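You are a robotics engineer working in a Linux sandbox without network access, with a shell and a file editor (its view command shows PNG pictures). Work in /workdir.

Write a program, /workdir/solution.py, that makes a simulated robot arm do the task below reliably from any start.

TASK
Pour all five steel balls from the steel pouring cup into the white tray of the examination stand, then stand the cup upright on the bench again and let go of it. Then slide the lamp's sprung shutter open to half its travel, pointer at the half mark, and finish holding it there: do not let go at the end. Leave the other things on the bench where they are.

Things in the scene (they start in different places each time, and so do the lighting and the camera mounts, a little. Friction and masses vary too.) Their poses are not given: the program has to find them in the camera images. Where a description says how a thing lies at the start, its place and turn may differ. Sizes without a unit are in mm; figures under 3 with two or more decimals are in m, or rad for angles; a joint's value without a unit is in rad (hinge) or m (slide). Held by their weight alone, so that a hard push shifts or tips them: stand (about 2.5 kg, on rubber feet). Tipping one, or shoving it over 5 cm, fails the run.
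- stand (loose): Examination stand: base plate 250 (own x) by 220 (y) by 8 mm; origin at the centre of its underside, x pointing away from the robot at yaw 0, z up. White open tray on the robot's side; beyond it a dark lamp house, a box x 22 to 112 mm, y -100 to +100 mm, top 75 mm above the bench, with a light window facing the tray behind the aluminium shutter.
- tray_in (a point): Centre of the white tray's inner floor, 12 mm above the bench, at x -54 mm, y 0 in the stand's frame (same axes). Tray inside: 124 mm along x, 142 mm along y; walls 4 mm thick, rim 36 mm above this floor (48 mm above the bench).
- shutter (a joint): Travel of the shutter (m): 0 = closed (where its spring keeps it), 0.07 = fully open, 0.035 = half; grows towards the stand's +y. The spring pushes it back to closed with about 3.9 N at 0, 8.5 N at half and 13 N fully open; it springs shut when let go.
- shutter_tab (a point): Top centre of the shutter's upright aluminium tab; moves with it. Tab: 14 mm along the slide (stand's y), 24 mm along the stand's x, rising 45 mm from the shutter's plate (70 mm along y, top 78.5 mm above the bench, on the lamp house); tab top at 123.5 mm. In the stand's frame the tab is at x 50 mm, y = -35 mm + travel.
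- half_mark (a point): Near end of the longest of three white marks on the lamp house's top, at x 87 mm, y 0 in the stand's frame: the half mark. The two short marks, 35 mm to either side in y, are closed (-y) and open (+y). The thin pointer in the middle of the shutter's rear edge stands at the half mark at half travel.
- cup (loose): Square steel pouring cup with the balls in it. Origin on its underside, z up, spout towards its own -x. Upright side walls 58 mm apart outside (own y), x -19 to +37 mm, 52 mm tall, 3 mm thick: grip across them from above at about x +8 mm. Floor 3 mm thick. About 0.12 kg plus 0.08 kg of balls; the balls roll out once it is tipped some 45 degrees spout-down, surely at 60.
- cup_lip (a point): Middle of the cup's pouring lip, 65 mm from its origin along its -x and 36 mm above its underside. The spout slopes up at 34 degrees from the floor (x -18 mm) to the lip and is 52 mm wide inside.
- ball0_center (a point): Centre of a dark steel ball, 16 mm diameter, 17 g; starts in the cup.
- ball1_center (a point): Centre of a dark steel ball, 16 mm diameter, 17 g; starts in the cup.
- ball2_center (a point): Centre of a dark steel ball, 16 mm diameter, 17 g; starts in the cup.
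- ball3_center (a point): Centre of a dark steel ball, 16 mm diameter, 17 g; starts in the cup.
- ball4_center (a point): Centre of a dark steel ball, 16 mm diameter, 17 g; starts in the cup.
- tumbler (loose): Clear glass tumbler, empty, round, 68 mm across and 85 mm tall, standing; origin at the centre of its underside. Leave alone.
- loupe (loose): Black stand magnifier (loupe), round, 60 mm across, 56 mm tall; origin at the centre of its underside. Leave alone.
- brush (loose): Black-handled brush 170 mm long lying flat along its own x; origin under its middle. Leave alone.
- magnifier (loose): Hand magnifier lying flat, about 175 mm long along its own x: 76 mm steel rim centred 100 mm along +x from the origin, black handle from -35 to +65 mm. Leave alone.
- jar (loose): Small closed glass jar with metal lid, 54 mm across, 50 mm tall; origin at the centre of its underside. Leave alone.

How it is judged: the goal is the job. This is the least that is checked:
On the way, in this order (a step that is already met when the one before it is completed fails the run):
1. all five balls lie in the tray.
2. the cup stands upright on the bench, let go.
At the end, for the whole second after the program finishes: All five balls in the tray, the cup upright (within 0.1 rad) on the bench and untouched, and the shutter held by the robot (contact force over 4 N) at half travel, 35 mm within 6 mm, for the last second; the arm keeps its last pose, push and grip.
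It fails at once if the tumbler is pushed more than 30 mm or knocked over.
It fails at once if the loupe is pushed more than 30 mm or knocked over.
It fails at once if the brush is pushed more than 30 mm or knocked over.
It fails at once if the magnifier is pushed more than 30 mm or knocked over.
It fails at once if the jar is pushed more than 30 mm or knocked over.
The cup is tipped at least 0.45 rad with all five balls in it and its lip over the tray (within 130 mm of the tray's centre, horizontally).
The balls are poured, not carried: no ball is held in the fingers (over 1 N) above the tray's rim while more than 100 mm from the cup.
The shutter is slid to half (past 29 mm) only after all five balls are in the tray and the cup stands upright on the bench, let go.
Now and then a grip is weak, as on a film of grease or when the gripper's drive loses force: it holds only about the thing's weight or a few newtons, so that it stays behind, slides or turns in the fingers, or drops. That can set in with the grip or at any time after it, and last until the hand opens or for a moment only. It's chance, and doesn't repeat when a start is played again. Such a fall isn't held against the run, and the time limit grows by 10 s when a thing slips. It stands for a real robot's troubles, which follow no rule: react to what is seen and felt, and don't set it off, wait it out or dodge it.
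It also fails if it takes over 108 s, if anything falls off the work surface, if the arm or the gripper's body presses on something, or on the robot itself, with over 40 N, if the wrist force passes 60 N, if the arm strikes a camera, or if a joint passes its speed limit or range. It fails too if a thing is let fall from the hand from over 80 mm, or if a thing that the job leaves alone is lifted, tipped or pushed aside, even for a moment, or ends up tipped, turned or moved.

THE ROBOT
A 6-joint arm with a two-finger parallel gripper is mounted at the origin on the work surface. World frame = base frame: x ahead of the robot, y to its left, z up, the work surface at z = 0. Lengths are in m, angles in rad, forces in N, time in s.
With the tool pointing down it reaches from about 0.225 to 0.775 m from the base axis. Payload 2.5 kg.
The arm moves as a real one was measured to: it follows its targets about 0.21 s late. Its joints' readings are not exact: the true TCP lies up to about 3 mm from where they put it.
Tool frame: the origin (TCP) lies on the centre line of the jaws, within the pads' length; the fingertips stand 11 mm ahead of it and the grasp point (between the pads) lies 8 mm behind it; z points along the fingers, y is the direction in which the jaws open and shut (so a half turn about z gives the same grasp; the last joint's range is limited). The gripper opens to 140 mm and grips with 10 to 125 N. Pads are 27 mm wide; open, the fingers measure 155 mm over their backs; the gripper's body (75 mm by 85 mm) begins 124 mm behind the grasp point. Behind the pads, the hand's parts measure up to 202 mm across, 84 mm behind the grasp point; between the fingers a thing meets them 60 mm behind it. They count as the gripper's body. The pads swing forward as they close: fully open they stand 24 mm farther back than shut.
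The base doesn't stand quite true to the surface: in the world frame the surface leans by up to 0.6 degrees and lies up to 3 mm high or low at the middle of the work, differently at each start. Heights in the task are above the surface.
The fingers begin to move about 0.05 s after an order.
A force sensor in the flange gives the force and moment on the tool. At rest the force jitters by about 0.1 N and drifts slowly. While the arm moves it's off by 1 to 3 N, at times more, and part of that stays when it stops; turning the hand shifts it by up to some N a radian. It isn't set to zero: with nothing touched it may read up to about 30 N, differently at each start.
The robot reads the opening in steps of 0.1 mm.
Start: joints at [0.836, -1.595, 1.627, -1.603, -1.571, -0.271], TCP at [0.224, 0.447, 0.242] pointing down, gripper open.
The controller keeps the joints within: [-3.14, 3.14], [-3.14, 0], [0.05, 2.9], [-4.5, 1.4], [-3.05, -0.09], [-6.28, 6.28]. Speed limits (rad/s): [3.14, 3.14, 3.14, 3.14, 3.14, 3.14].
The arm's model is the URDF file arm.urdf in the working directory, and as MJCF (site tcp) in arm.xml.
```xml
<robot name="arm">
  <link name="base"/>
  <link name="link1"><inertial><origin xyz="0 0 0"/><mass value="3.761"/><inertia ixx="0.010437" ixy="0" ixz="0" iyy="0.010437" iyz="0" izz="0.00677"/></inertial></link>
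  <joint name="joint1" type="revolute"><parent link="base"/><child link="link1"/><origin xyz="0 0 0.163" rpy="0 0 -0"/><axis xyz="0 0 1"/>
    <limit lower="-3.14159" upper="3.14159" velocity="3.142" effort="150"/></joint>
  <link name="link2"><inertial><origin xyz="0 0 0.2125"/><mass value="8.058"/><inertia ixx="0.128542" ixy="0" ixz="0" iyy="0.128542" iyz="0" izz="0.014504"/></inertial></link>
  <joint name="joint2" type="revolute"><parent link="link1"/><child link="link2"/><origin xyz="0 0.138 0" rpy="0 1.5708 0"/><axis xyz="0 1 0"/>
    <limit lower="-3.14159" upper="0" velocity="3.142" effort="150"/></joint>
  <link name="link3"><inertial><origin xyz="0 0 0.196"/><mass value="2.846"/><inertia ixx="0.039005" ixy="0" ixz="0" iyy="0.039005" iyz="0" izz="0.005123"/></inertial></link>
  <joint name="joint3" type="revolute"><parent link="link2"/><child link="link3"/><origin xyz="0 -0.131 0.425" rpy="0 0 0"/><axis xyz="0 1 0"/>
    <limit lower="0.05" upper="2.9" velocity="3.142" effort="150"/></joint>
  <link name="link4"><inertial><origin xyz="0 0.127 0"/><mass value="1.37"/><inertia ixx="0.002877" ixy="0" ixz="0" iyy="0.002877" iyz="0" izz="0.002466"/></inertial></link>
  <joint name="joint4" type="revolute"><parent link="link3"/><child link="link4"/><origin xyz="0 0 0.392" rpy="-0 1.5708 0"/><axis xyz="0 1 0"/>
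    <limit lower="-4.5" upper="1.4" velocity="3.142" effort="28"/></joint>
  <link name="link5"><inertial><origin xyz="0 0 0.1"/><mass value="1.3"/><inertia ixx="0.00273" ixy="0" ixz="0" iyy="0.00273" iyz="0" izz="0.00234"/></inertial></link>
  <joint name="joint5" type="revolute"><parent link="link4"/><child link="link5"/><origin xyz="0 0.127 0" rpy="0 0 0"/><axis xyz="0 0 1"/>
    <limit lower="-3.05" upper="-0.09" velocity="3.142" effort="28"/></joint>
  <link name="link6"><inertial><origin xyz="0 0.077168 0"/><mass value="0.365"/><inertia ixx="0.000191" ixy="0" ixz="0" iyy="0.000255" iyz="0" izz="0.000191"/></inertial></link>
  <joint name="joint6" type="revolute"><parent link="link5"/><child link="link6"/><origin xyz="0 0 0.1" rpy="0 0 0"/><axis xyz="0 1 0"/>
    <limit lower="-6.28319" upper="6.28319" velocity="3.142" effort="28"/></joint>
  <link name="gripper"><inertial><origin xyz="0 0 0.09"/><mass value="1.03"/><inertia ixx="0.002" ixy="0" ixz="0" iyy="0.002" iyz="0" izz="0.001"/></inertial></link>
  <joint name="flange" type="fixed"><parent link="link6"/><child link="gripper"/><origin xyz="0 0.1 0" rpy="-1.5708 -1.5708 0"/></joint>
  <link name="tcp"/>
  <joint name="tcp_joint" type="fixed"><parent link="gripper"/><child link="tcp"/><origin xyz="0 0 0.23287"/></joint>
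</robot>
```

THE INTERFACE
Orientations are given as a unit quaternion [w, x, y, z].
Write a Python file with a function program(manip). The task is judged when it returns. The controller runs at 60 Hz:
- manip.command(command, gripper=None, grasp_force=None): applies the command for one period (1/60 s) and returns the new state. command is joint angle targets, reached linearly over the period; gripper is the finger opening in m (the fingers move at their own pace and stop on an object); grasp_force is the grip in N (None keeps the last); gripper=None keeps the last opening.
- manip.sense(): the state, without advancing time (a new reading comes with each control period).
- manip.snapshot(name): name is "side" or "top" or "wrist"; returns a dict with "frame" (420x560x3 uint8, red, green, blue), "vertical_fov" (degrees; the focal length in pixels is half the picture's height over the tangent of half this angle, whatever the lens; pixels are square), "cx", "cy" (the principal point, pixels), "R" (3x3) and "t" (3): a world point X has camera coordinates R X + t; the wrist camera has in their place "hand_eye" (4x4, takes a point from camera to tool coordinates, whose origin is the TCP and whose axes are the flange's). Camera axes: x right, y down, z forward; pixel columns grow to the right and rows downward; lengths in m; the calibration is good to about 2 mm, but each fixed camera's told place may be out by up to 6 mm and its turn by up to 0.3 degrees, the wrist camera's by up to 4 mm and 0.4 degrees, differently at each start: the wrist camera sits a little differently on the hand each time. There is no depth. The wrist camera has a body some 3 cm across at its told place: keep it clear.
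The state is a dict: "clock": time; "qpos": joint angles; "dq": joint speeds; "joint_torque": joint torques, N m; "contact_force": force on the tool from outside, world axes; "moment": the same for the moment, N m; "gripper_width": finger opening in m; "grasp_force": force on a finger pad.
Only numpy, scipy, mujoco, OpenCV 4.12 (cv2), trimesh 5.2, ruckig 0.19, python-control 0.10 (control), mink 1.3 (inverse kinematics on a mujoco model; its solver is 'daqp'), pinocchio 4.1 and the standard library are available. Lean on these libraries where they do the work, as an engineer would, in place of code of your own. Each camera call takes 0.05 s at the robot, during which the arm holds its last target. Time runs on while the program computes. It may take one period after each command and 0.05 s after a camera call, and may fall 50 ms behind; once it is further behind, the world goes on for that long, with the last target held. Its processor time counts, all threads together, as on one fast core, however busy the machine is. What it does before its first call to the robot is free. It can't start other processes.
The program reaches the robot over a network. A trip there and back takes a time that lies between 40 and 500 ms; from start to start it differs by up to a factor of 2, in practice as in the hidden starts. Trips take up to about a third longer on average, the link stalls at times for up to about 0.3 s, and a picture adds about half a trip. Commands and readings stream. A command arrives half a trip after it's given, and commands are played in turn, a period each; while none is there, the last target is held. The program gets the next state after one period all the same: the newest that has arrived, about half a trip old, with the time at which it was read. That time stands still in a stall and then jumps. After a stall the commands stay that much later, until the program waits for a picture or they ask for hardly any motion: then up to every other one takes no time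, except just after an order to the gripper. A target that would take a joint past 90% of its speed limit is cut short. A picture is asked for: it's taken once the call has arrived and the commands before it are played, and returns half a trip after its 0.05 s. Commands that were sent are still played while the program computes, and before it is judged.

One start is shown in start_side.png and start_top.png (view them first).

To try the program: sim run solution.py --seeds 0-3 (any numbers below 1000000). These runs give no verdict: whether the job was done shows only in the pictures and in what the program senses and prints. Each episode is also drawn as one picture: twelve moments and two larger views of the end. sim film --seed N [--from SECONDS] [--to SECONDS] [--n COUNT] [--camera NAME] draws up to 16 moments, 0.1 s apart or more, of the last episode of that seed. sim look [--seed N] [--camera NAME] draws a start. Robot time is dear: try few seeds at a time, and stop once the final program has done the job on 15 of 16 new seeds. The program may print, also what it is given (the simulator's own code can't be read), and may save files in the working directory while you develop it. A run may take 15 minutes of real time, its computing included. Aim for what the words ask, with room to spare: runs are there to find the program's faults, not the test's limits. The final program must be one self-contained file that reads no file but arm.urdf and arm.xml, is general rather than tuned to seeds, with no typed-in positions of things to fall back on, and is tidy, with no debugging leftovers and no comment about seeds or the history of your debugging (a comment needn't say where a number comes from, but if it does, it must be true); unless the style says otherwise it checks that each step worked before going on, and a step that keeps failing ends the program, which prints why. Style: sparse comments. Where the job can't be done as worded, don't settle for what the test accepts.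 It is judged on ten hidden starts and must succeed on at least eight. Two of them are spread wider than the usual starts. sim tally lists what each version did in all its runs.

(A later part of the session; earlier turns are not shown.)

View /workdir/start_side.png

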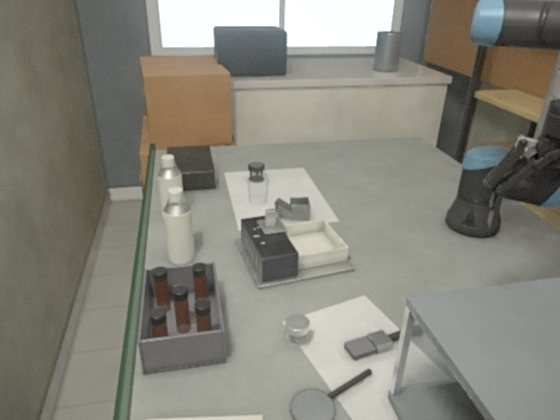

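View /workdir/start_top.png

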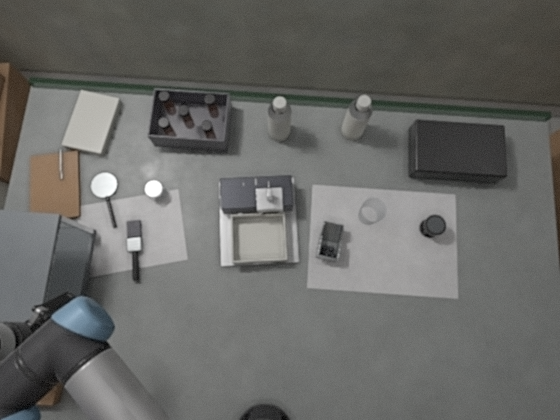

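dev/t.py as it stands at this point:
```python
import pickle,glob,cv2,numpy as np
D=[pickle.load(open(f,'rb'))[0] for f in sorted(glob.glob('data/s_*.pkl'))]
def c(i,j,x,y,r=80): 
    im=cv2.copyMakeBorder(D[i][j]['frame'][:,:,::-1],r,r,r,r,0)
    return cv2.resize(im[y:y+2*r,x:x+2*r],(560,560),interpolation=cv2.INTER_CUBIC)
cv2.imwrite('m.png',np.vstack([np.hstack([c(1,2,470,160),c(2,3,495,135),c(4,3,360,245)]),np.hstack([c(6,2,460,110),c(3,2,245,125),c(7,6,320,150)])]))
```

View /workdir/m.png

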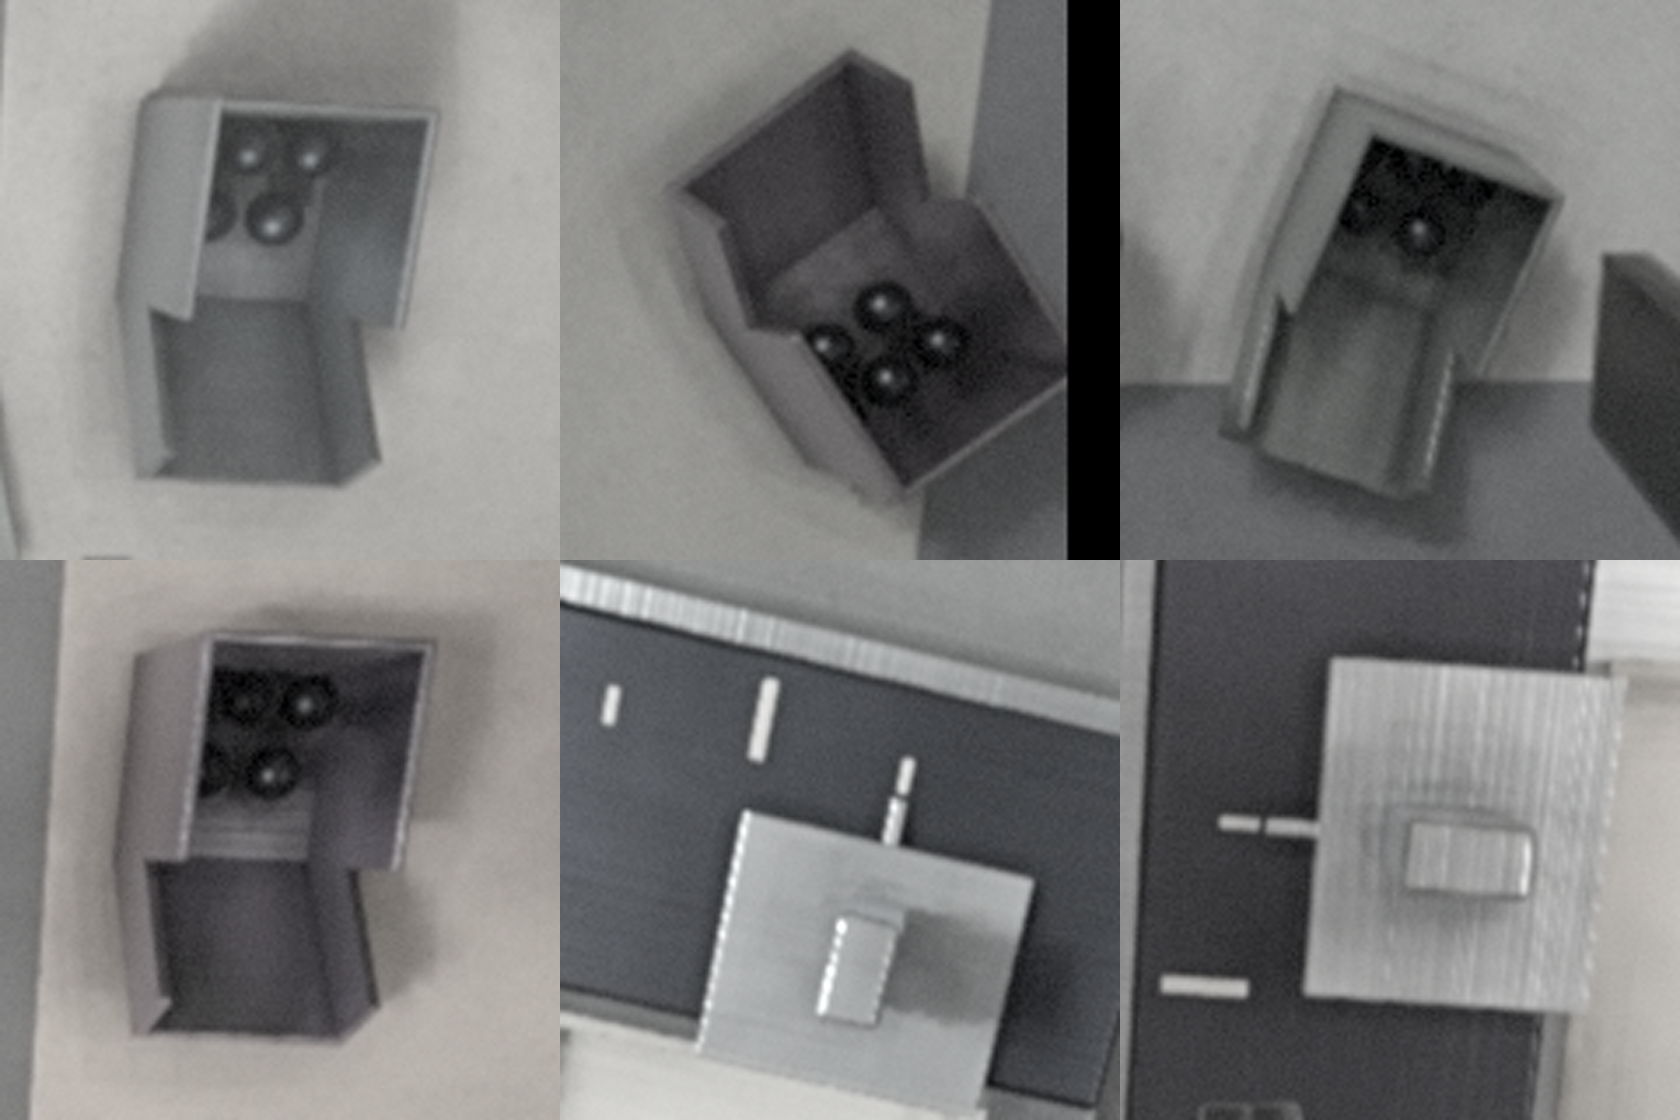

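```bash
cd /workdir; cat > dev/vis.py <<'E'
import itertools
import cv2
import numpy as np
from scipy.spatial.transform import Rotation

MM = 1e-3


def pose(p=(0, 0, 0), yaw=0.0, pitch=0.0, roll=0.0):
    T = np.eye(4)
    T[:3, :3] = Rotation.from_euler("ZYX", [yaw, pitch, roll]).as_matrix()
    T[:3, 3] = p
    return T


def apply(T, points):
    return np.asarray(points) @ T[:3, :3].T + T[:3, 3]


def yaw_of(T):
    return np.arctan2(-T[0, 1], T[1, 1])


def box(x, y, z, frame=np.eye(4)):
    """A box from its limits in mm, as (pose of its centre, half sizes)."""
    limits = np.array([x, y, z]) * MM
    return frame @ pose(limits.mean(1)), np.ptp(limits, axis=1) / 2


class Model:
    """Points and tangents along the edges of a union of boxes."""

    def __init__(self, boxes, spacing, outline):
        self.boxes = boxes
        points, tangents = [], []
        for T, half in boxes:
            for axis, a, b in itertools.product(range(3), (-1, 1), (-1, 1)):
                n = int(round(2 * half[axis] / spacing))
                if n < 2:
                    continue
                p = np.tile(np.roll([0.0, a, b], axis) * half, (n, 1))
                p[:, axis] = ((np.arange(n) + 0.5) / n * 2 - 1) * half[axis]
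                p = apply(T, p)
                u, v = T[:3, (axis + 1) % 3], T[:3, (axis + 2) % 3]
                filled = sum(self.contains(p + 0.3 * MM * (i * u + j * v)).astype(int)
                             for i in (-1, 1) for j in (-1, 1))
                p = p[filled % 2 == 1]
                points.append(p)
                tangents.append(np.tile(T[:3, axis], (len(p), 1)))
        self.points, self.tangents = np.vstack(points), np.vstack(tangents)
        self.outline = outline

    def contains(self, p):
        return np.any([(np.abs((p - T[:3, 3]) @ T[:3, :3]) < half).all(1) for T, half in self.boxes], axis=0)

    def visible(self, eye):
        seen = np.ones(len(self.points), bool)
        for T, half in self.boxes:
            start = (self.points - T[:3, 3]) @ T[:3, :3]
            ray = (eye - self.points) @ T[:3, :3] + 1e-12
            inner = half - 0.1 * MM
            a, b = (-inner - start) / ray, (inner - start) / ray
            seen &= np.maximum(np.minimum(a, b).max(1), 0) > np.maximum(a, b).min(1)
        return seen


SPOUT = pose((-18 * MM, 0, 3 * MM), pitch=np.radians(34.5))
CUP = Model(
    [box((-19, 37), (-29, 29), (0, 3)), box((34, 37), (-29, 29), (0, 52)),
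     box((-19, 37), (26, 29), (0, 52)), box((-19, 37), (-29, -26), (0, 52)),
     box((-57.5, 0), (-29, 29), (-3, 0), SPOUT),
     box((-57.5, 0), (26, 29), (-3, 22), SPOUT), box((-57.5, 0), (-29, -26), (-3, 22), SPOUT)],
    4 * MM,
    [(52, [(-19, 27.5), (35.5, 27.5), (35.5, -27.5), (-19, -27.5)]), (35, [(-66, -29), (-66, 29)]),
     (40, [(-62, 28), (-19, 28)]), (40, [(-62, -28), (-19, -28)]), (3, [(-18, -20), (-18, 20)])])
STAND_BOXES = [
    box((-125, 125), (-110, 110), (0, 8)), box((22, 112), (-100, 100), (8, 75)),
    box((-120, 12), (-75, 75), (8, 12)),
    box((-120, -116), (-75, 75), (8, 48)), box((8, 12), (-75, 75), (8, 48)),
    box((-120, 12), (-75, -71), (8, 48)), box((-120, 12), (71, 75), (8, 48)),
    box((87, 105), (-1.7, 1.7), (75, 75.5))]
SHUTTER_BOXES = [
    box((16, 75), (-70, 0), (75.5, 78.5)), box((38, 62), (-42, -28), (78.5, 123.5)),
    box((75, 86), (-36.5, -33.5), (75.5, 78.5))]
STAND = Model(
    STAND_BOXES + SHUTTER_BOXES, 6 * MM,
    [(75, [(22, 0), (22, 100), (112, 100), (112, -100), (22, -100), (22, -70)]),
     (78, [(16, 0), (75, 0), (75, -70), (16, -70)]),
     (48, [(10, 73), (-118, 73), (-118, -73), (10, -73)]),
     (8, [(20, 110), (-125, 110)]), (8, [(20, -110), (-125, -110)])])


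def edge_field(image, blur, knee=0.02):
    """Edge direction as a doubled angle, so that an edge counts whichever side is the brighter."""
    smooth = cv2.GaussianBlur(image, (0, 0), 0.7)
    gx = cv2.Sobel(smooth, cv2.CV_32F, 1, 0, scale=1 / 8)
    gy = cv2.Sobel(smooth, cv2.CV_32F, 0, 1, scale=1 / 8)
    size = cv2.magnitude(gx, gy) + 1e-6
    weight = 1 / (size * (size + knee))
    field = cv2.merge([(gx * gx - gy * gy) * weight, 2 * gx * gy * weight])
    return cv2.GaussianBlur(field, (0, 0), blur) if blur else field


class View:
    def __init__(self, shot, tool):
        self.tool = tool
        self.gray = cv2.cvtColor(np.asarray(shot["frame"]), cv2.COLOR_RGB2GRAY).astype(np.float32)
        self.log = np.log(self.gray + 30)
        f = self.gray.shape[0] / 2 / np.tan(np.radians(shot["vertical_fov"]) / 2)
        K = np.array([[f, 0, shot["cx"]], [0, f, shot["cy"]], [0, 0, 1]])
        if "hand_eye" in shot:
            extrinsic = np.linalg.inv(tool @ shot["hand_eye"])[:3]
        else:
            extrinsic = np.column_stack([shot["R"], shot["t"]])
        self.P = K @ extrinsic
        self.eye = -extrinsic[:, :3].T @ extrinsic[:, 3]
        self.fields = {}

    def field(self, blur):
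        if blur not in self.fields:
            self.fields[blur] = edge_field(self.log, blur)
        return self.fields[blur]

    def project(self, points):
        h = np.asarray(points) @ self.P[:, :3].T + self.P[:, 3]
        return h[..., :2] / h[..., 2:]

    def plan(self, image, frame, cell, shape):
        """The picture as it falls on the xy plane of a frame: rows along y, columns along x."""
        H = (self.P @ frame)[:, [0, 1, 3]] * [cell, cell, 1]
        return cv2.warpPerspective(image, H, shape, flags=cv2.INTER_LINEAR | cv2.WARP_INVERSE_MAP,
                                   borderMode=cv2.BORDER_REPLICATE)

    def match(self, points, tangents, poses, blur):
        """Mean edge response of the points for each of the poses."""
        M = (self.P @ poses).astype(np.float32)
        h = M[:, :, :3] @ points.T.astype(np.float32) + M[:, :, 3:]
        d = M[:, :, :3] @ tangents.T.astype(np.float32)
        u, v = h[:, 0] / h[:, 2], h[:, 1] / h[:, 2]
        du, dv = d[:, 0] - u * d[:, 2], d[:, 1] - v * d[:, 2]
        f = cv2.remap(self.field(blur), u, v, cv2.INTER_LINEAR)
        return ((f[..., 0] * (dv * dv - du * du) - f[..., 1] * 2 * du * dv) / (du * du + dv * dv + 1e-9)).mean(1)


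def sweep(view, outline, low, high, cell, yaws, count):
    """The best upright poses of an outline over a rectangle of the bench."""
    pad = int(np.ceil(max(np.hypot(*p) for _, line in outline for p in line) * MM / cell)) + 1
    nx, ny = ((np.asarray(high) - low) / cell).astype(int)
    fields = {z: edge_field(view.plan(view.log, pose((*(np.asarray(low) - pad * cell), z * MM)), cell,
                                      (nx + 2 * pad, ny + 2 * pad)), 0.8) for z in {z for z, _ in outline}}
    best, best_yaw = np.full((ny, nx), -1, np.float32), np.zeros((ny, nx))
    for yaw in yaws:
        R = pose(yaw=yaw)[:2, :2]
        total, n = np.zeros((ny, nx), np.float32), 0
        for z, line in outline:
            line = np.array(line) * MM @ R.T
            for a, b in zip(line, line[1:]):
                angle = 2 * np.arctan2(*(b - a)[::-1])
                response = cv2.transform(fields[z], -np.array([[np.cos(angle), np.sin(angle)]]))
                steps = int(np.linalg.norm(b - a) / (2.5 * cell)) + 1
                for s in (np.arange(steps) + 0.5) / steps:
                    i, j = np.rint((a + s * (b - a)) / cell).astype(int) + pad
                    total += response[j:j + ny, i:i + nx]
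                n += steps
        total /= n
        best_yaw[total > best] = yaw
        best = np.maximum(best, total)
    rows, cols = np.nonzero(best >= cv2.dilate(best, np.ones((5, 5))))
    order = np.argsort(-best[rows, cols])[:count]
    return [pose((low[0] + i * cell, low[1] + j * cell, 0), best_yaw[j, i]) for j, i in zip(rows[order], cols[order])]


def fit(views, model, T, spread, blurs=(3, 1.5, 0), rounds=4, samples=120):
    """Cross-entropy search for the pose; spread is (x, y, z, roll, pitch, yaw) in the model's frame."""
    rng = np.random.default_rng(0)
    sigma = np.array(spread, float)
    for blur in blurs:
        seen = [model.visible(apply(np.linalg.inv(T), v.eye)) for v in views]
        mean, root = np.zeros(6), np.diag(sigma)
        for _ in range(rounds):
            x = mean + rng.standard_normal((samples, 6)) @ root
            x[0] = mean
            step = np.tile(np.eye(4), (samples, 1, 1))
            step[:, :3, :3], step[:, :3, 3] = Rotation.from_rotvec(x[:, 3:]).as_matrix(), x[:, :3]
            poses = T @ step
            scores = np.mean([v.match(model.points[s], model.tangents[s], poses, blur)
                              for v, s in zip(views, seen)], axis=0)
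            elite = np.argsort(-scores)[:samples // 8]
            mean = x[elite].mean(0)
            w, V = np.linalg.eigh(0.8 * np.cov(x[elite].T) + 0.15 * root.T @ root)
            root = (V * np.sqrt(np.maximum(w, 0))).T
        T = poses[elite[0]]
        sigma *= 0.5
    return T, float(scores[elite[0]])
E
cat > dev/t.py <<'E'
import pickle,glob,time,sys
sys.path.insert(0,'dev')
from vis import *
cv2.setNumThreads(1)
np.set_printoptions(precision=3,suppress=True,linewidth=160)
D=[pickle.load(open(f,'rb'))[0] for f in sorted(glob.glob('data/s_*.pkl'))]
def s(T): return f"({T[0,3]*1e3:.1f} {T[1,3]*1e3:.1f} {T[2,3]*1e3:.1f} {yaw_of(T):.3f})"
def draw(v,shot,model,T,r=90,c=(0,0,0)):
    c=v.project(apply(T,c)); k=280/r
    A=np.array([[k,0,280-k*c[0]],[0,k,280-k*c[1]]]); im=cv2.warpAffine(np.ascontiguousarray(shot['frame'][:,:,::-1]),A,(560,560),flags=cv2.INTER_CUBIC)
    for p in v.project(apply(T,model.points[model.visible(apply(np.linalg.inv(T),v.eye))])): cv2.circle(im,tuple(np.rint(A@[*p,1]).astype(int).tolist()),1,(0,0,255),-1)
    return im
if __name__=='__main__':
  ims=[];ims2=[];res=[]
  for d in D:
    V=[View(o,o['T']) for o in d]
    t=time.process_time()
    c=sweep(V[0],STAND.outline,(.25,-.5),(.85,.5),.004,np.arange(-.9,.91,.05),3)
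    r=[fit(V[:1],STAND,T,(.004,.004,0,0,0,.03),(1,0),3,64) for T in c]
    print('stand',[(s(T),round(x,2)) for T,x in r],time.process_time()-t)
    T=max(r,key=lambda a:a[1])[0]
    for j in (2,6):
        Tw,x=fit([V[j]],STAND,T,(.006,.006,.004,0,0,.02)); print('   wrist',s(Tw),round(x,2))
        if j==2: ims2.append(draw(V[2],d[2],STAND,Tw,150)); Ts=Tw
    t=time.process_time()
    c=sweep(V[0],CUP.outline,(.15,-.75),(.8,.75),.003,np.arange(0,6.28,.131),12)
    t1=time.process_time()
    r=[fit(V[:1],CUP,T@F,(.003,.003,0,0,0,.07),(0,),4,48) for T in c for F in (np.eye(4),pose((-.028,0,0),np.pi))]
    o=sorted(range(len(r)),key=lambda i:-r[i][1])
    print('cup',[(i//2,s(r[i][0]),round(r[i][1],2)) for i in o[:4]],t1-t,time.process_time()-t1)
    T=r[o[0]][0];best=[]
    for j in (3,4,5):
        t=time.process_time()
        c=sweep(V[j],CUP.outline,T[:2,3]-.06,T[:2,3]+.06,.002,np.arange(0,6.28,.087),3)
        rr=[fit([V[j]],CUP,U@F,(.003,.003,.003,0,0,.05),(1.5,0)) for U in c for F in (np.eye(4),pose((-.028,0,0),np.pi))]
        Tw,x=max(rr,key=lambda a:a[1]);best.append((x,j,Tw))
        print('   wrist',s(Tw),np.array([a[1] for a in rr]),time.process_time()-t)
    x,j,Tw=max(best,key=lambda a:a[0]); ims.append(draw(V[j],d[j],CUP,Tw,80,(-.014,0,.03))); res.append((Ts,Tw))
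  pickle.dump(res,open('data/res.pkl','wb'))
  cv2.imwrite('m.png',np.vstack([np.hstack(ims[:4]),np.hstack(ims[4:])]))
  cv2.imwrite('m2.png',np.vstack([np.hstack(ims2[:4]),np.hstack(ims2[4:])]))
E
OMP_NUM_THREADS=1 python dev/t.py
```

View /workdir/m.png

View /workdir/m2.png

```text
stand [('(560.5 -7.9 0.0 -0.271)', 0.61), ('(787.1 -266.8 0.0 0.036)', 0.09), ('(589.0 -399.2 0.0 -0.055)', 0.1)] 0.255077267
   wrist (550.6 -6.0 1.3 -0.271) 0.58
   wrist (552.4 -1.7 0.9 -0.271) 0.66
cup [(1, '(565.8 -341.8 0.0 -0.187)', 0.66), (0, '(565.6 -341.7 0.0 -0.192)', 0.66), (10, '(567.9 -342.7 -0.0 -0.133)', 0.6), (11, '(624.1 16.9 0.0 -1.866)', 0.44)] 0.399679502 0.09385090500000004
   wrist (559.1 -340.7 -1.9 -0.184) [0.622 0.454 0.455 0.621 0.579 0.452] 0.19579038000000004
   wrist (560.0 -340.4 -0.9 -0.179) [0.591 0.427 0.427 0.592 0.592 0.422] 0.20449943999999998
   wrist (561.4 -336.8 0.5 -0.180) [0.567 0.366 0.559 0.361 0.366 0.565] 0.20456459599999977
stand [('(513.0 44.2 -0.0 0.249)', 0.58), ('(540.8 -188.3 0.0 0.031)', 0.21), ('(504.9 73.2 0.0 0.258)', 0.38)] 0.3796143139999999
   wrist (512.2 39.8 -0.7 0.249) 0.64
   wrist (516.7 40.8 -0.8 0.255) 0.58
cup [(1, '(513.9 -146.6 0.0 -0.069)', 0.69), (0, '(514.1 -146.4 0.0 -0.062)', 0.69), (1, '(487.2 -144.6 0.0 3.067)', 0.55), (0, '(486.9 -144.7 0.0 3.068)', 0.55)] 0.40484393500000015 0.09029597799999989
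   wrist (516.8 -150.5 -3.2 -0.059) [0.586 0.356 0.352 0.586 0.366 0.586] 0.19755793099999996
   wrist (529.7 -133.8 6.9 1.507) [0.1   0.108 0.114 0.097 0.098 0.113] 0.22322952400000018
   wrist (531.7 -136.0 -8.8 -1.651) [0.208 0.282 0.116 0.085 0.305 0.207] 0.20144711000000015
stand [('(604.9 117.5 0.0 0.048)', 0.58), ('(605.6 86.1 -0.0 0.050)', 0.36), ('(598.7 148.5 0.0 0.039)', 0.28)] 0.259129406
   wrist (602.0 123.5 -3.1 0.042) 0.56
   wrist (602.2 125.9 -3.2 0.049) 0.46
cup [(0, '(520.8 -475.8 0.0 -2.471)', 0.59), (1, '(521.0 -475.7 0.0 -2.470)', 0.59), (1, '(543.2 -457.2 0.0 0.699)', 0.47), (0, '(542.9 -457.3 0.0 0.698)', 0.47)] 0.2669292410000006 0.04979975000000003
   wrist (518.4 -471.3 -5.9 -2.478) [0.618 0.264 0.251 0.616 0.243 0.309] 0.1343988610000002
   wrist (519.2 -471.1 -6.9 -2.472) [0.715 0.688 0.686 0.714 0.336 0.37 ] 0.11970536799999998
   wrist (519.2 -469.8 -6.4 -2.478) [0.681 0.596 0.597 0.682 0.271 0.279] 0.13560648200000003
stand [('(486.4 94.7 0.0 -0.230)', 0.63), ('(479.9 62.3 -0.0 -0.215)', 0.45), ('(490.6 125.8 -0.0 -0.242)', 0.34)] 0.24731393799999957
   wrist (474.1 93.9 -2.4 -0.236) 0.68
   wrist (475.3 100.1 -0.9 -0.233) 0.58
cup [(0, '(552.3 -330.3 0.0 -2.696)', 0.57), (1, '(552.1 -331.0 0.0 -2.694)', 0.57), (7, '(536.0 -53.3 -0.0 -0.108)', 0.57), (8, '(524.9 21.4 -0.0 -1.744)', 0.52)] 0.2714844550000004 0.05203698099999965
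   wrist (540.8 -331.7 -6.0 -2.722) [0.61  0.481 0.481 0.61  0.591 0.247] 0.11636854500000027
   wrist (542.5 -331.6 -8.3 -2.714) [0.554 0.429 0.417 0.551 0.408 0.55 ] 0.12252356599999992
   wrist (542.5 -326.4 -3.6 -2.726) [0.44  0.354 0.357 0.441 0.34  0.441] 0.12188845299999951
stand [('(562.1 81.3 0.0 -0.149)', 0.56), ('(562.3 81.4 -0.0 -0.153)', 0.56), ('(566.6 110.2 0.0 -0.125)', 0.3)] 0.22240195000000007
   wrist (559.5 86.3 0.4 -0.154) 0.58
   wrist (561.2 88.6 0.2 -0.148) 0.44
cup [(0, '(428.0 -337.6 -0.0 -0.358)', 0.62), (1, '(427.7 -337.8 0.0 -0.363)', 0.62), (4, '(608.7 11.8 -0.0 -1.681)', 0.51), (6, '(608.8 11.8 0.0 -1.678)', 0.51)] 0.2503776110000002 0.04964220899999994
   wrist (426.9 -334.7 -2.0 -0.359) [0.577 0.382 0.383 0.576 0.379 0.578] 0.1192639359999994
   wrist (425.9 -333.0 -4.1 -0.364) [0.633 0.621 0.614 0.633 0.612 0.633] 0.12057020600000001
   wrist (427.8 -331.6 -3.0 -0.355) [0.543 0.489 0.494 0.543 0.486 0.543] 0.1181531859999998
stand [('(557.1 210.7 0.0 -0.238)', 0.51), ('(568.0 210.0 0.0 -0.191)', 0.26), ('(545.4 179.8 0.0 -0.255)', 0.31)] 0.2299901180000008
   wrist (558.2 212.3 -1.2 -0.232) 0.47
   wrist (556.1 211.1 -2.0 -0.225) 0.16
cup [(0, '(508.3 -310.7 0.0 -1.183)', 0.69), (1, '(508.4 -309.6 0.0 -1.180)', 0.68), (0, '(498.1 -286.4 0.0 1.967)', 0.55), (1, '(498.4 -286.6 0.0 1.961)', 0.55)] 0.27765674399999973 0.08369309800000035
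   wrist (513.2 -308.7 -5.3 -1.174) [0.564 0.505 0.505 0.563 0.267 0.172] 0.1689720320000001
   wrist (513.2 -308.4 0.1 -1.188) [0.66  0.577 0.578 0.661 0.518 0.661] 0.19422880900000017
   wrist (512.4 -308.5 1.3 -1.183) [0.621 0.544 0.549 0.621 0.617 0.546] 0.20497711900000049
stand [('(524.8 192.9 0.0 -0.112)', 0.61), ('(522.5 163.6 0.0 -0.152)', 0.42), ('(512.7 18.8 0.0 -0.012)', 0.17)] 0.3765925360000004
   wrist (527.2 193.9 -3.3 -0.121) 0.54
   wrist (516.3 199.3 -12.2 -0.123) 0.23
cup [(0, '(563.6 -137.2 0.0 -0.044)', 0.73), (1, '(563.0 -137.0 0.0 -0.048)', 0.73), (0, '(535.1 -135.8 0.0 3.082)', 0.59), (1, '(534.9 -135.9 0.0 3.080)', 0.59)] 0.42521081199999955 0.09440457400000035
   wrist (567.5 -137.8 -5.7 -0.043) [0.629 0.389 0.384 0.626 0.627 0.385] 0.20845219999999998
   wrist (575.8 -127.7 12.0 1.511) [0.07  0.086 0.086 0.085 0.089 0.06 ] 0.21555641700000017
   wrist (615.8 -127.4 -5.3 1.629) [0.145 0.153 0.175 0.166 0.171 0.055] 0.12884096700000036
stand [('(472.0 18.4 0.0 -0.072)', 0.54), ('(493.9 18.7 0.0 -0.115)', 0.2), ('(529.6 335.9 0.0 0.212)', 0.18)] 0.24489995599999936
   wrist (471.1 21.0 4.7 -0.069) 0.65
   wrist (470.6 24.1 5.2 -0.071) 0.62
cup [(4, '(510.0 -348.1 0.0 -1.358)', 0.57), (1, '(510.3 -348.1 0.0 -1.356)', 0.57), (3, '(509.2 -341.6 0.0 -1.312)', 0.56), (3, '(504.2 -321.4 0.0 1.797)', 0.56)] 0.2572176670000008 0.05221112099999914
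   wrist (502.6 -316.9 1.2 1.795) [0.521 0.467 0.428 0.524 0.435 0.519] 0.12988495899999997
   wrist (502.7 -314.9 -1.6 1.804) [0.645 0.564 0.564 0.648 0.448 0.401] 0.1226335719999998
   wrist (501.8 -312.4 -0.9 1.802) [0.677 0.577 0.577 0.667 0.419 0.473] 0.11896252300000043
```

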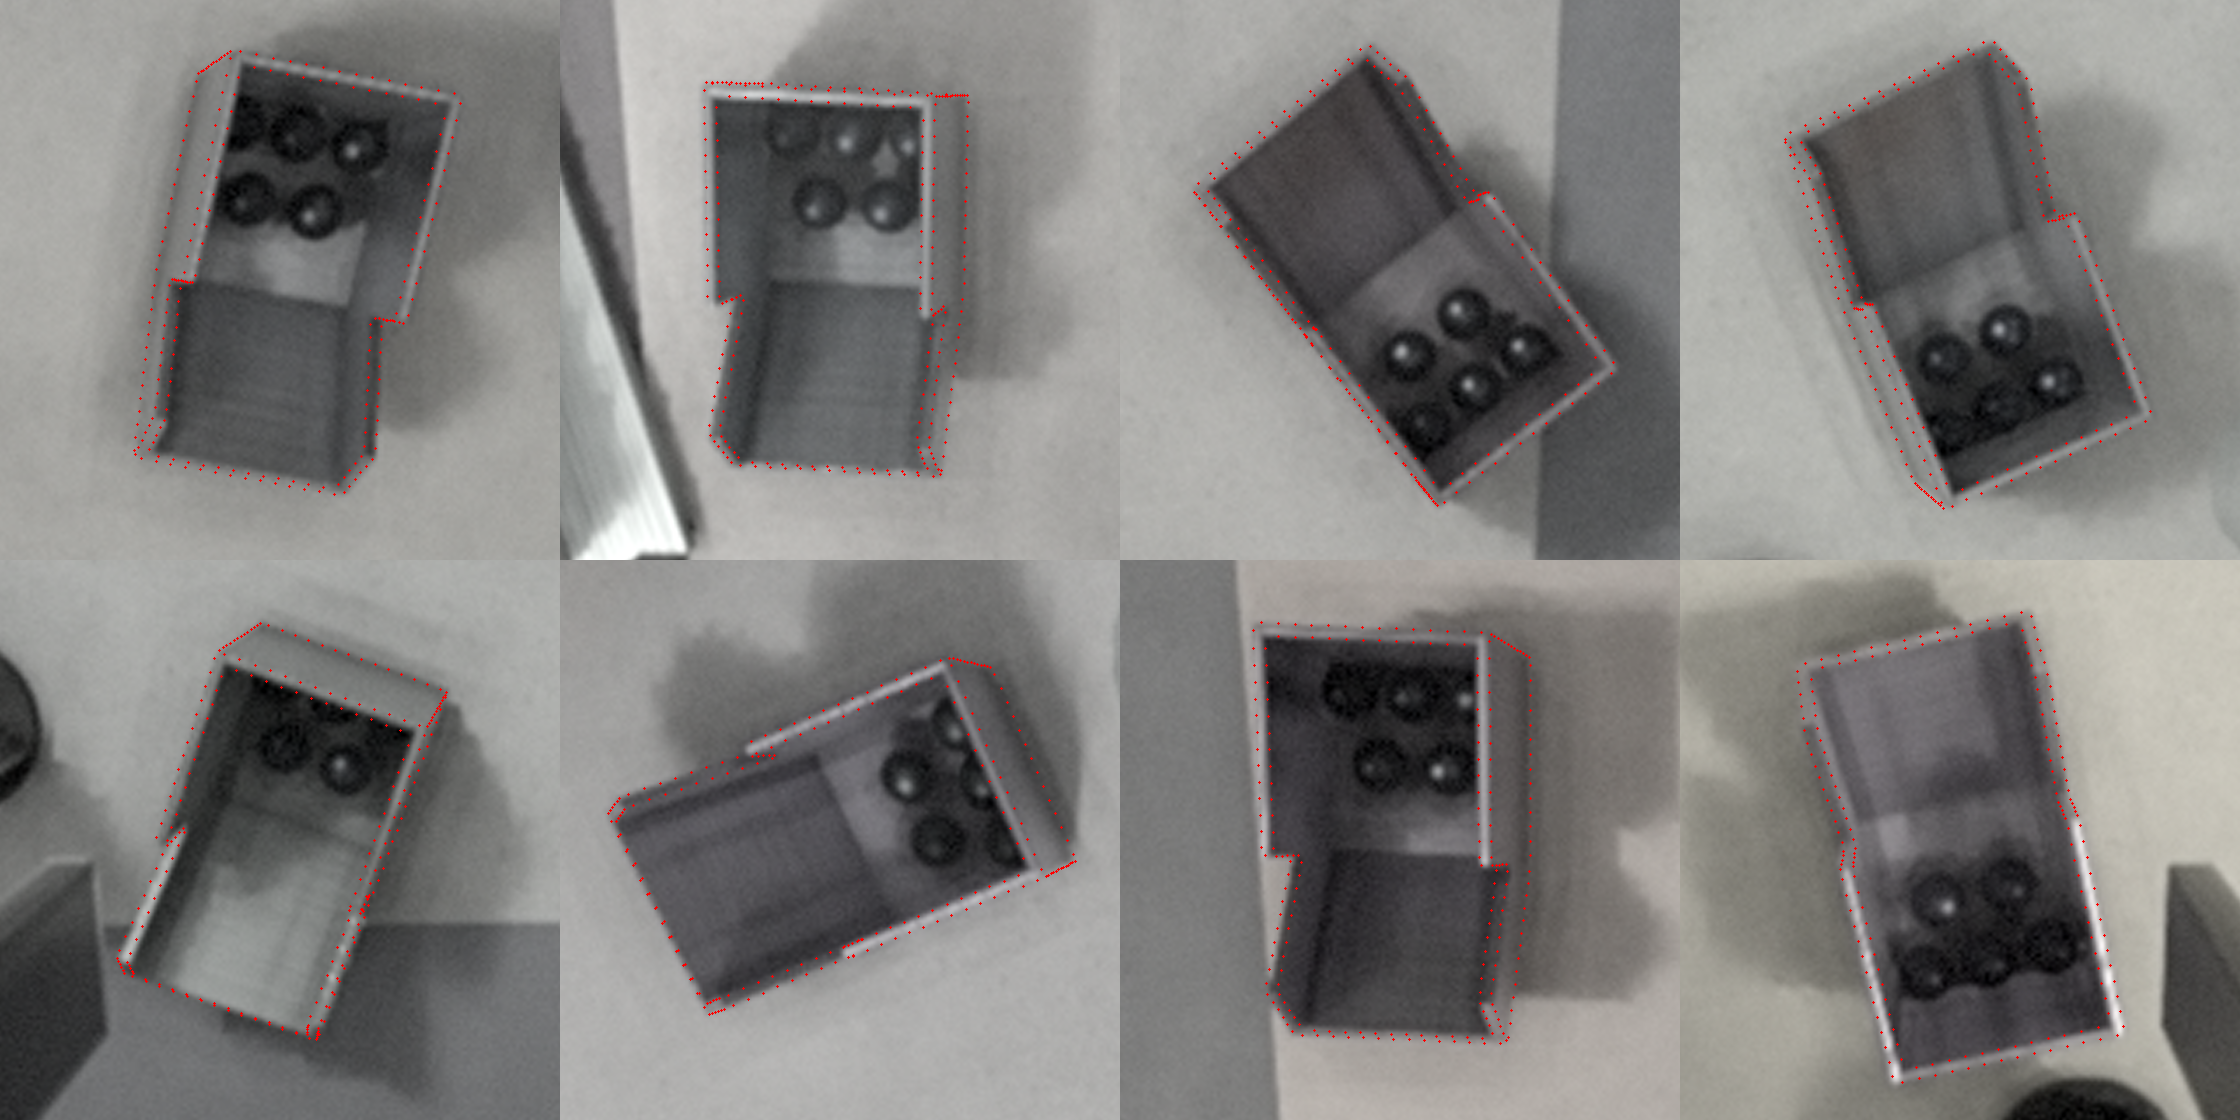

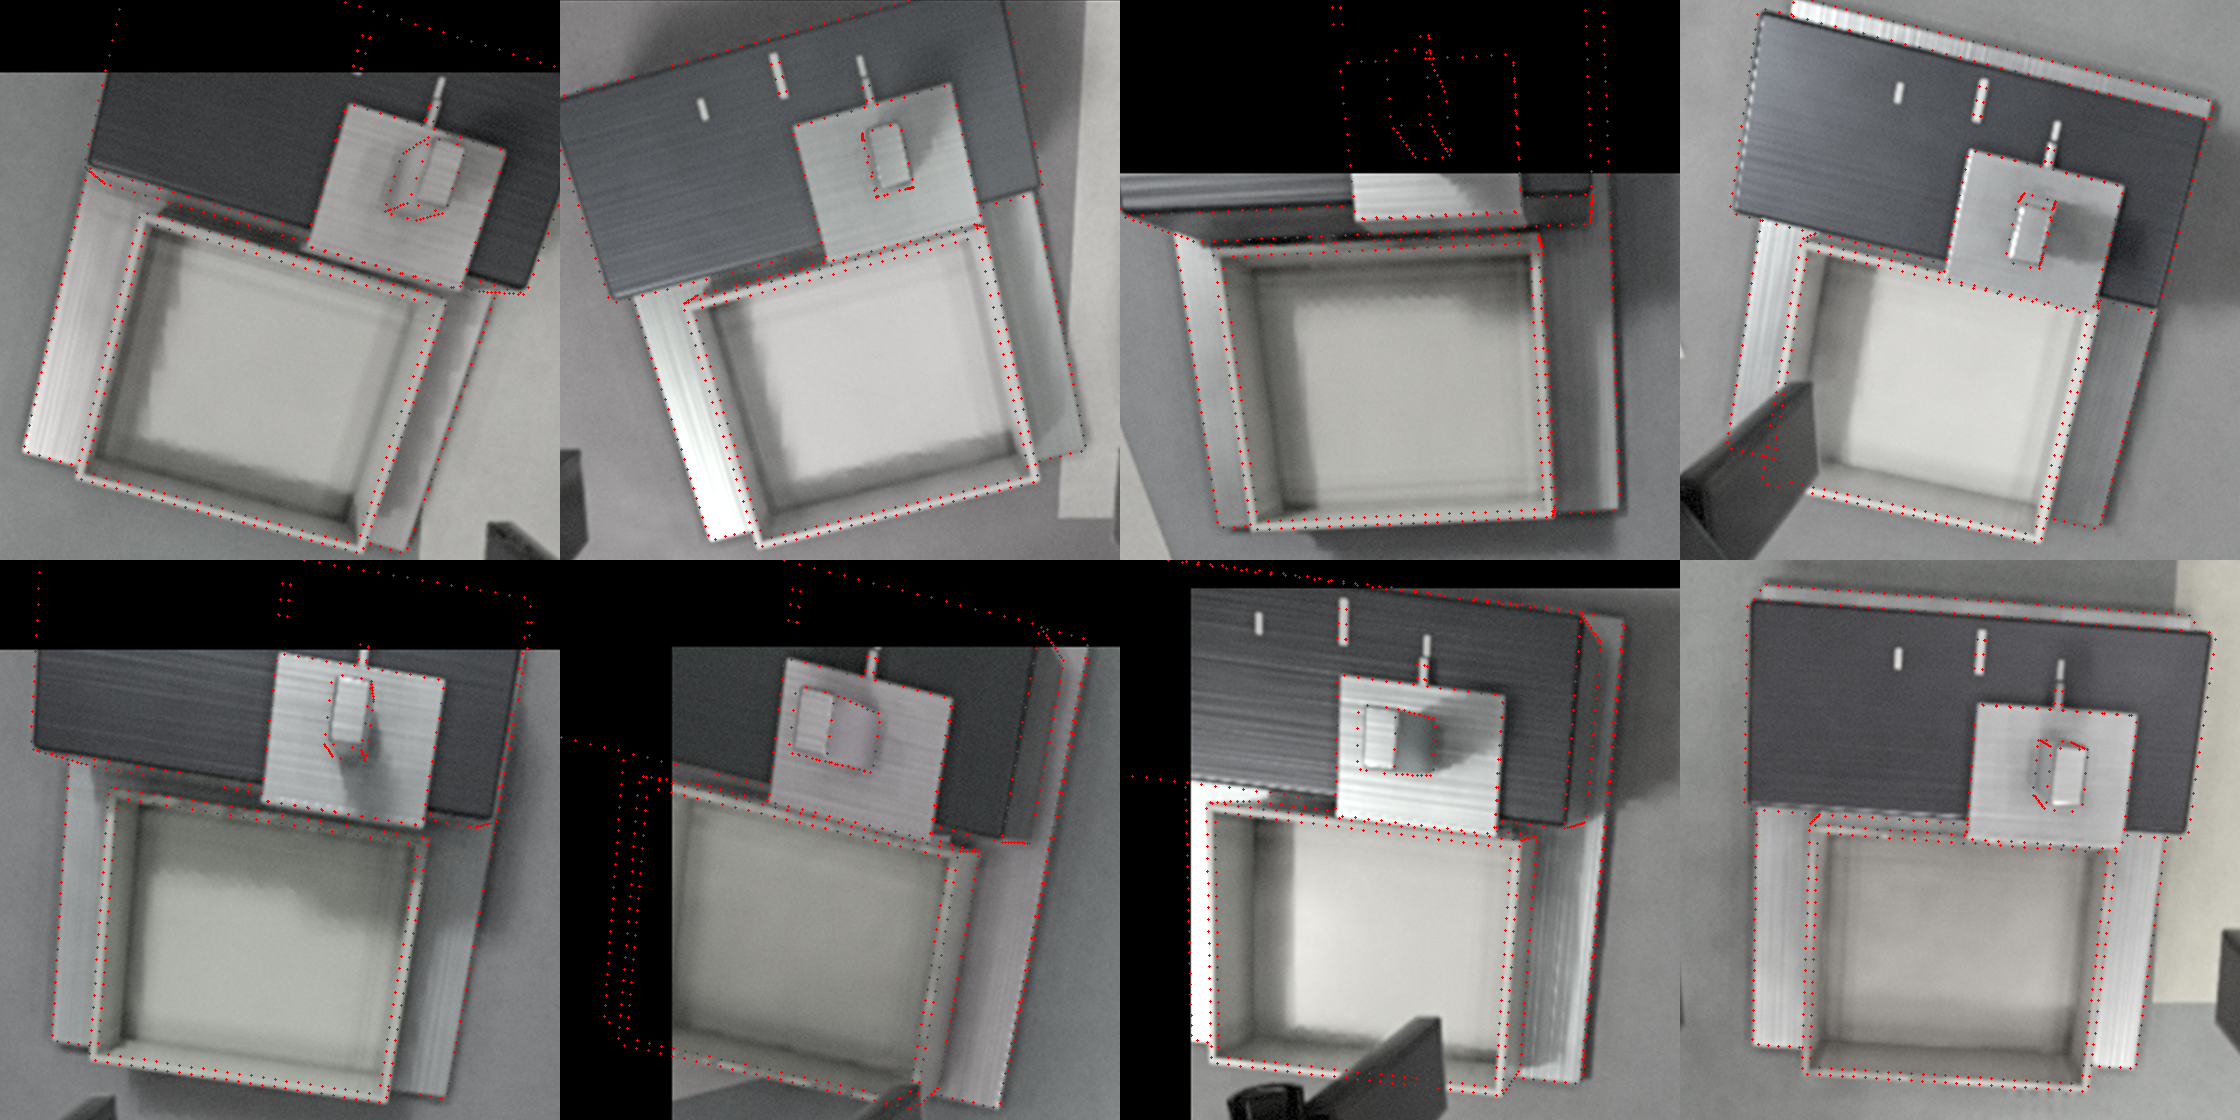

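```bash
cd /workdir; cat > dev/t2.py <<'E'
import sys; sys.path.insert(0,'dev')
from t import *
import vis
res=pickle.load(open('data/res.pkl','rb'))
def cup(h=22,L=57.5,crease=True):
    m=Model([box((-19, 37), (-29, 29), (0, 3)), box((34, 37), (-29, 29), (0, 52)),
     box((-19, 37), (26, 29), (0, 52)), box((-19, 37), (-29, -26), (0, 52)),
     box((-L, 0), (-29, 29), (-3, 0), SPOUT),
     box((-L, 0), (26, 29), (-3, h), SPOUT), box((-L, 0), (-29, -26), (-3, h), SPOUT)],.004,None)
    if crease:
        y=np.arange(-24,25,2)*MM
        m.points=np.vstack([m.points,np.c_[y*0-.018,y,y*0+.003]]); m.tangents=np.vstack([m.tangents,np.tile([0,1,0],(len(y),1))])
    return m
for mode in ('log','lin'):
  VV=[[View(o,o['T']) for o in d] for d in D]
  if mode=='lin':
    for V in VV:
      for v in V: v.log=v.gray/np.median(v.gray)
  for h,L,cr in [(22,57.5,False),(22,57.5,True),(20,57.5,True),(24,57.5,True),(22,56,True),(22,59,True)]:
    m=cup(h,L,cr); o=[]
    for V,(Ts,T) in zip(VV,res):
        for j in (3,4,5):
            U,x=fit([V[j]],m,T,(.003,.003,.003,0,0,.02),(1.5,0,0))
            if x>.45:
                _,x2=fit([V[j]],m,U@pose((-.028,0,0),np.pi),(.003,.003,.003,0,0,.02),(1.5,0))
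                o.append((x,x-x2,(U[2,3]-Ts[2,3])*1e3))
    o=np.array(o); print(mode,h,L,cr,len(o),o.mean(0),o.min(0),o[:,2].std())
def ring(z,r,n=16): a=np.linspace(0,2*np.pi,n+1); return (z,list(zip(r*np.cos(a),r*np.sin(a))))
VV=[[View(o,o['T']) for o in d] for d in D]
for V in VV:
    for name,ol in (('tum',[ring(85,34),ring(5,30)]),('lou',[ring(56,27),ring(56,22)])):
        print(name,[[s(T) for T in sweep(V[j],ol,(.35,-.6),(.75,-.1),.002,[0],1)] for j in (0,3,4,5)])
def c(i,j,x,y,r=70): 
    im=cv2.copyMakeBorder(D[i][j]['frame'][:,:,::-1],r,r,r,r,0)
    return cv2.resize(im[y:y+2*r,x:x+2*r],(420,420),interpolation=cv2.INTER_CUBIC)
cv2.imwrite('m.png',np.hstack([c(5,3,460,110),c(0,3,505,75),c(1,3,420,180),c(7,2,510,200)]))
E
OMP_NUM_THREADS=1 python dev/t2.py
```

View /workdir/m.png

```text
log 22 57.5 False 19 [ 0.613  0.128 -3.072] [ 0.526  0.008 -5.645] 2.1195662066244587
log 22 57.5 True 19 [ 0.607  0.159 -3.291] [ 0.515  0.008 -5.867] 2.1720071050630505
log 20 57.5 True 19 [ 0.608  0.165 -3.881] [ 0.51   0.013 -7.3  ] 2.361757133899185
log 24 57.5 True 19 [ 0.594  0.146 -4.033] [  0.51   -0.004 -10.038] 2.626649860093815
log 22 56 True 19 [ 0.6    0.152 -1.15 ] [ 0.487  0.009 -4.446] 2.5835388013080807
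log 22 59 True 20 [ 0.586  0.144 -6.406] [  0.461  -0.016 -10.879] 2.347397881915465
lin 22 57.5 False 20 [ 0.618  0.128 -2.715] [ 0.459  0.014 -5.462] 1.9511781452761923
lin 22 57.5 True 20 [ 0.609  0.155 -3.013] [ 0.463  0.015 -5.477] 2.035878120687685
lin 20 57.5 True 20 [ 0.61   0.163 -3.446] [ 0.463  0.021 -6.277] 2.2110776379321258
lin 24 57.5 True 20 [ 0.597  0.144 -3.596] [ 0.454  0.002 -6.932] 2.214242586625985
lin 22 56 True 19 [ 0.611  0.152 -0.532] [ 0.498  0.015 -3.877] 2.5067180086904433
lin 22 59 True 20 [ 0.596  0.145 -6.207] [  0.474  -0.009 -10.533] 2.539398640352186
tum [['(586.0 -460.0 0.0 -0.000)'], ['(484.0 -194.0 0.0 -0.000)'], ['(582.0 -460.0 0.0 -0.000)'], ['(588.0 -456.0 0.0 -0.000)']]
lou [['(586.0 -462.0 0.0 -0.000)'], ['(580.0 -460.0 0.0 -0.000)'], ['(580.0 -458.0 0.0 -0.000)'], ['(582.0 -454.0 0.0 -0.000)']]
tum [['(618.0 -244.0 0.0 -0.000)'], ['(620.0 -246.0 0.0 -0.000)'], ['(492.0 -376.0 0.0 -0.000)'], ['(494.0 -378.0 0.0 -0.000)']]
lou [['(616.0 -244.0 0.0 -0.000)'], ['(614.0 -246.0 0.0 -0.000)'], ['(616.0 -244.0 0.0 -0.000)'], ['(426.0 -208.0 0.0 -0.000)']]
tum [['(392.0 -278.0 0.0 -0.000)'], ['(392.0 -270.0 0.0 -0.000)'], ['(512.0 -478.0 0.0 -0.000)'], ['(354.0 -316.0 0.0 -0.000)']]
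lou [['(394.0 -276.0 0.0 -0.000)'], ['(390.0 -268.0 0.0 -0.000)'], ['(376.0 -332.0 0.0 -0.000)'], ['(378.0 -330.0 0.0 -0.000)']]
tum [['(456.0 -278.0 0.0 -0.000)'], ['(444.0 -276.0 0.0 -0.000)'], ['(432.0 -254.0 0.0 -0.000)'], ['(500.0 -430.0 0.0 -0.000)']]
lou [['(456.0 -276.0 0.0 -0.000)'], ['(444.0 -274.0 0.0 -0.000)'], ['(446.0 -274.0 0.0 -0.000)'], ['(522.0 -348.0 0.0 -0.000)']]
tum [['(444.0 -234.0 0.0 -0.000)'], ['(442.0 -226.0 0.0 -0.000)'], ['(440.0 -228.0 0.0 -0.000)'], ['(734.0 -394.0 0.0 -0.000)']]
lou [['(444.0 -232.0 0.0 -0.000)'], ['(440.0 -226.0 0.0 -0.000)'], ['(440.0 -224.0 0.0 -0.000)'], ['(392.0 -328.0 0.0 -0.000)']]
tum [['(546.0 -412.0 0.0 -0.000)'], ['(636.0 -252.0 0.0 -0.000)'], ['(552.0 -410.0 0.0 -0.000)'], ['(550.0 -410.0 0.0 -0.000)']]
lou [['(628.0 -258.0 0.0 -0.000)'], ['(632.0 -252.0 0.0 -0.000)'], ['(546.0 -412.0 0.0 -0.000)'], ['(544.0 -412.0 0.0 -0.000)']]
tum [['(492.0 -394.0 0.0 -0.000)'], ['(438.0 -280.0 0.0 -0.000)'], ['(496.0 -390.0 0.0 -0.000)'], ['(492.0 -390.0 0.0 -0.000)']]
lou [['(490.0 -394.0 0.0 -0.000)'], ['(494.0 -392.0 0.0 -0.000)'], ['(498.0 -394.0 0.0 -0.000)'], ['(492.0 -394.0 0.0 -0.000)']]
tum [['(472.0 -234.0 0.0 -0.000)'], ['(460.0 -226.0 0.0 -0.000)'], ['(460.0 -194.0 0.0 -0.000)'], ['(516.0 -366.0 0.0 -0.000)']]
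lou [['(472.0 -234.0 0.0 -0.000)'], ['(466.0 -226.0 0.0 -0.000)'], ['(468.0 -222.0 0.0 -0.000)'], ['(466.0 -220.0 0.0 -0.000)']]
```

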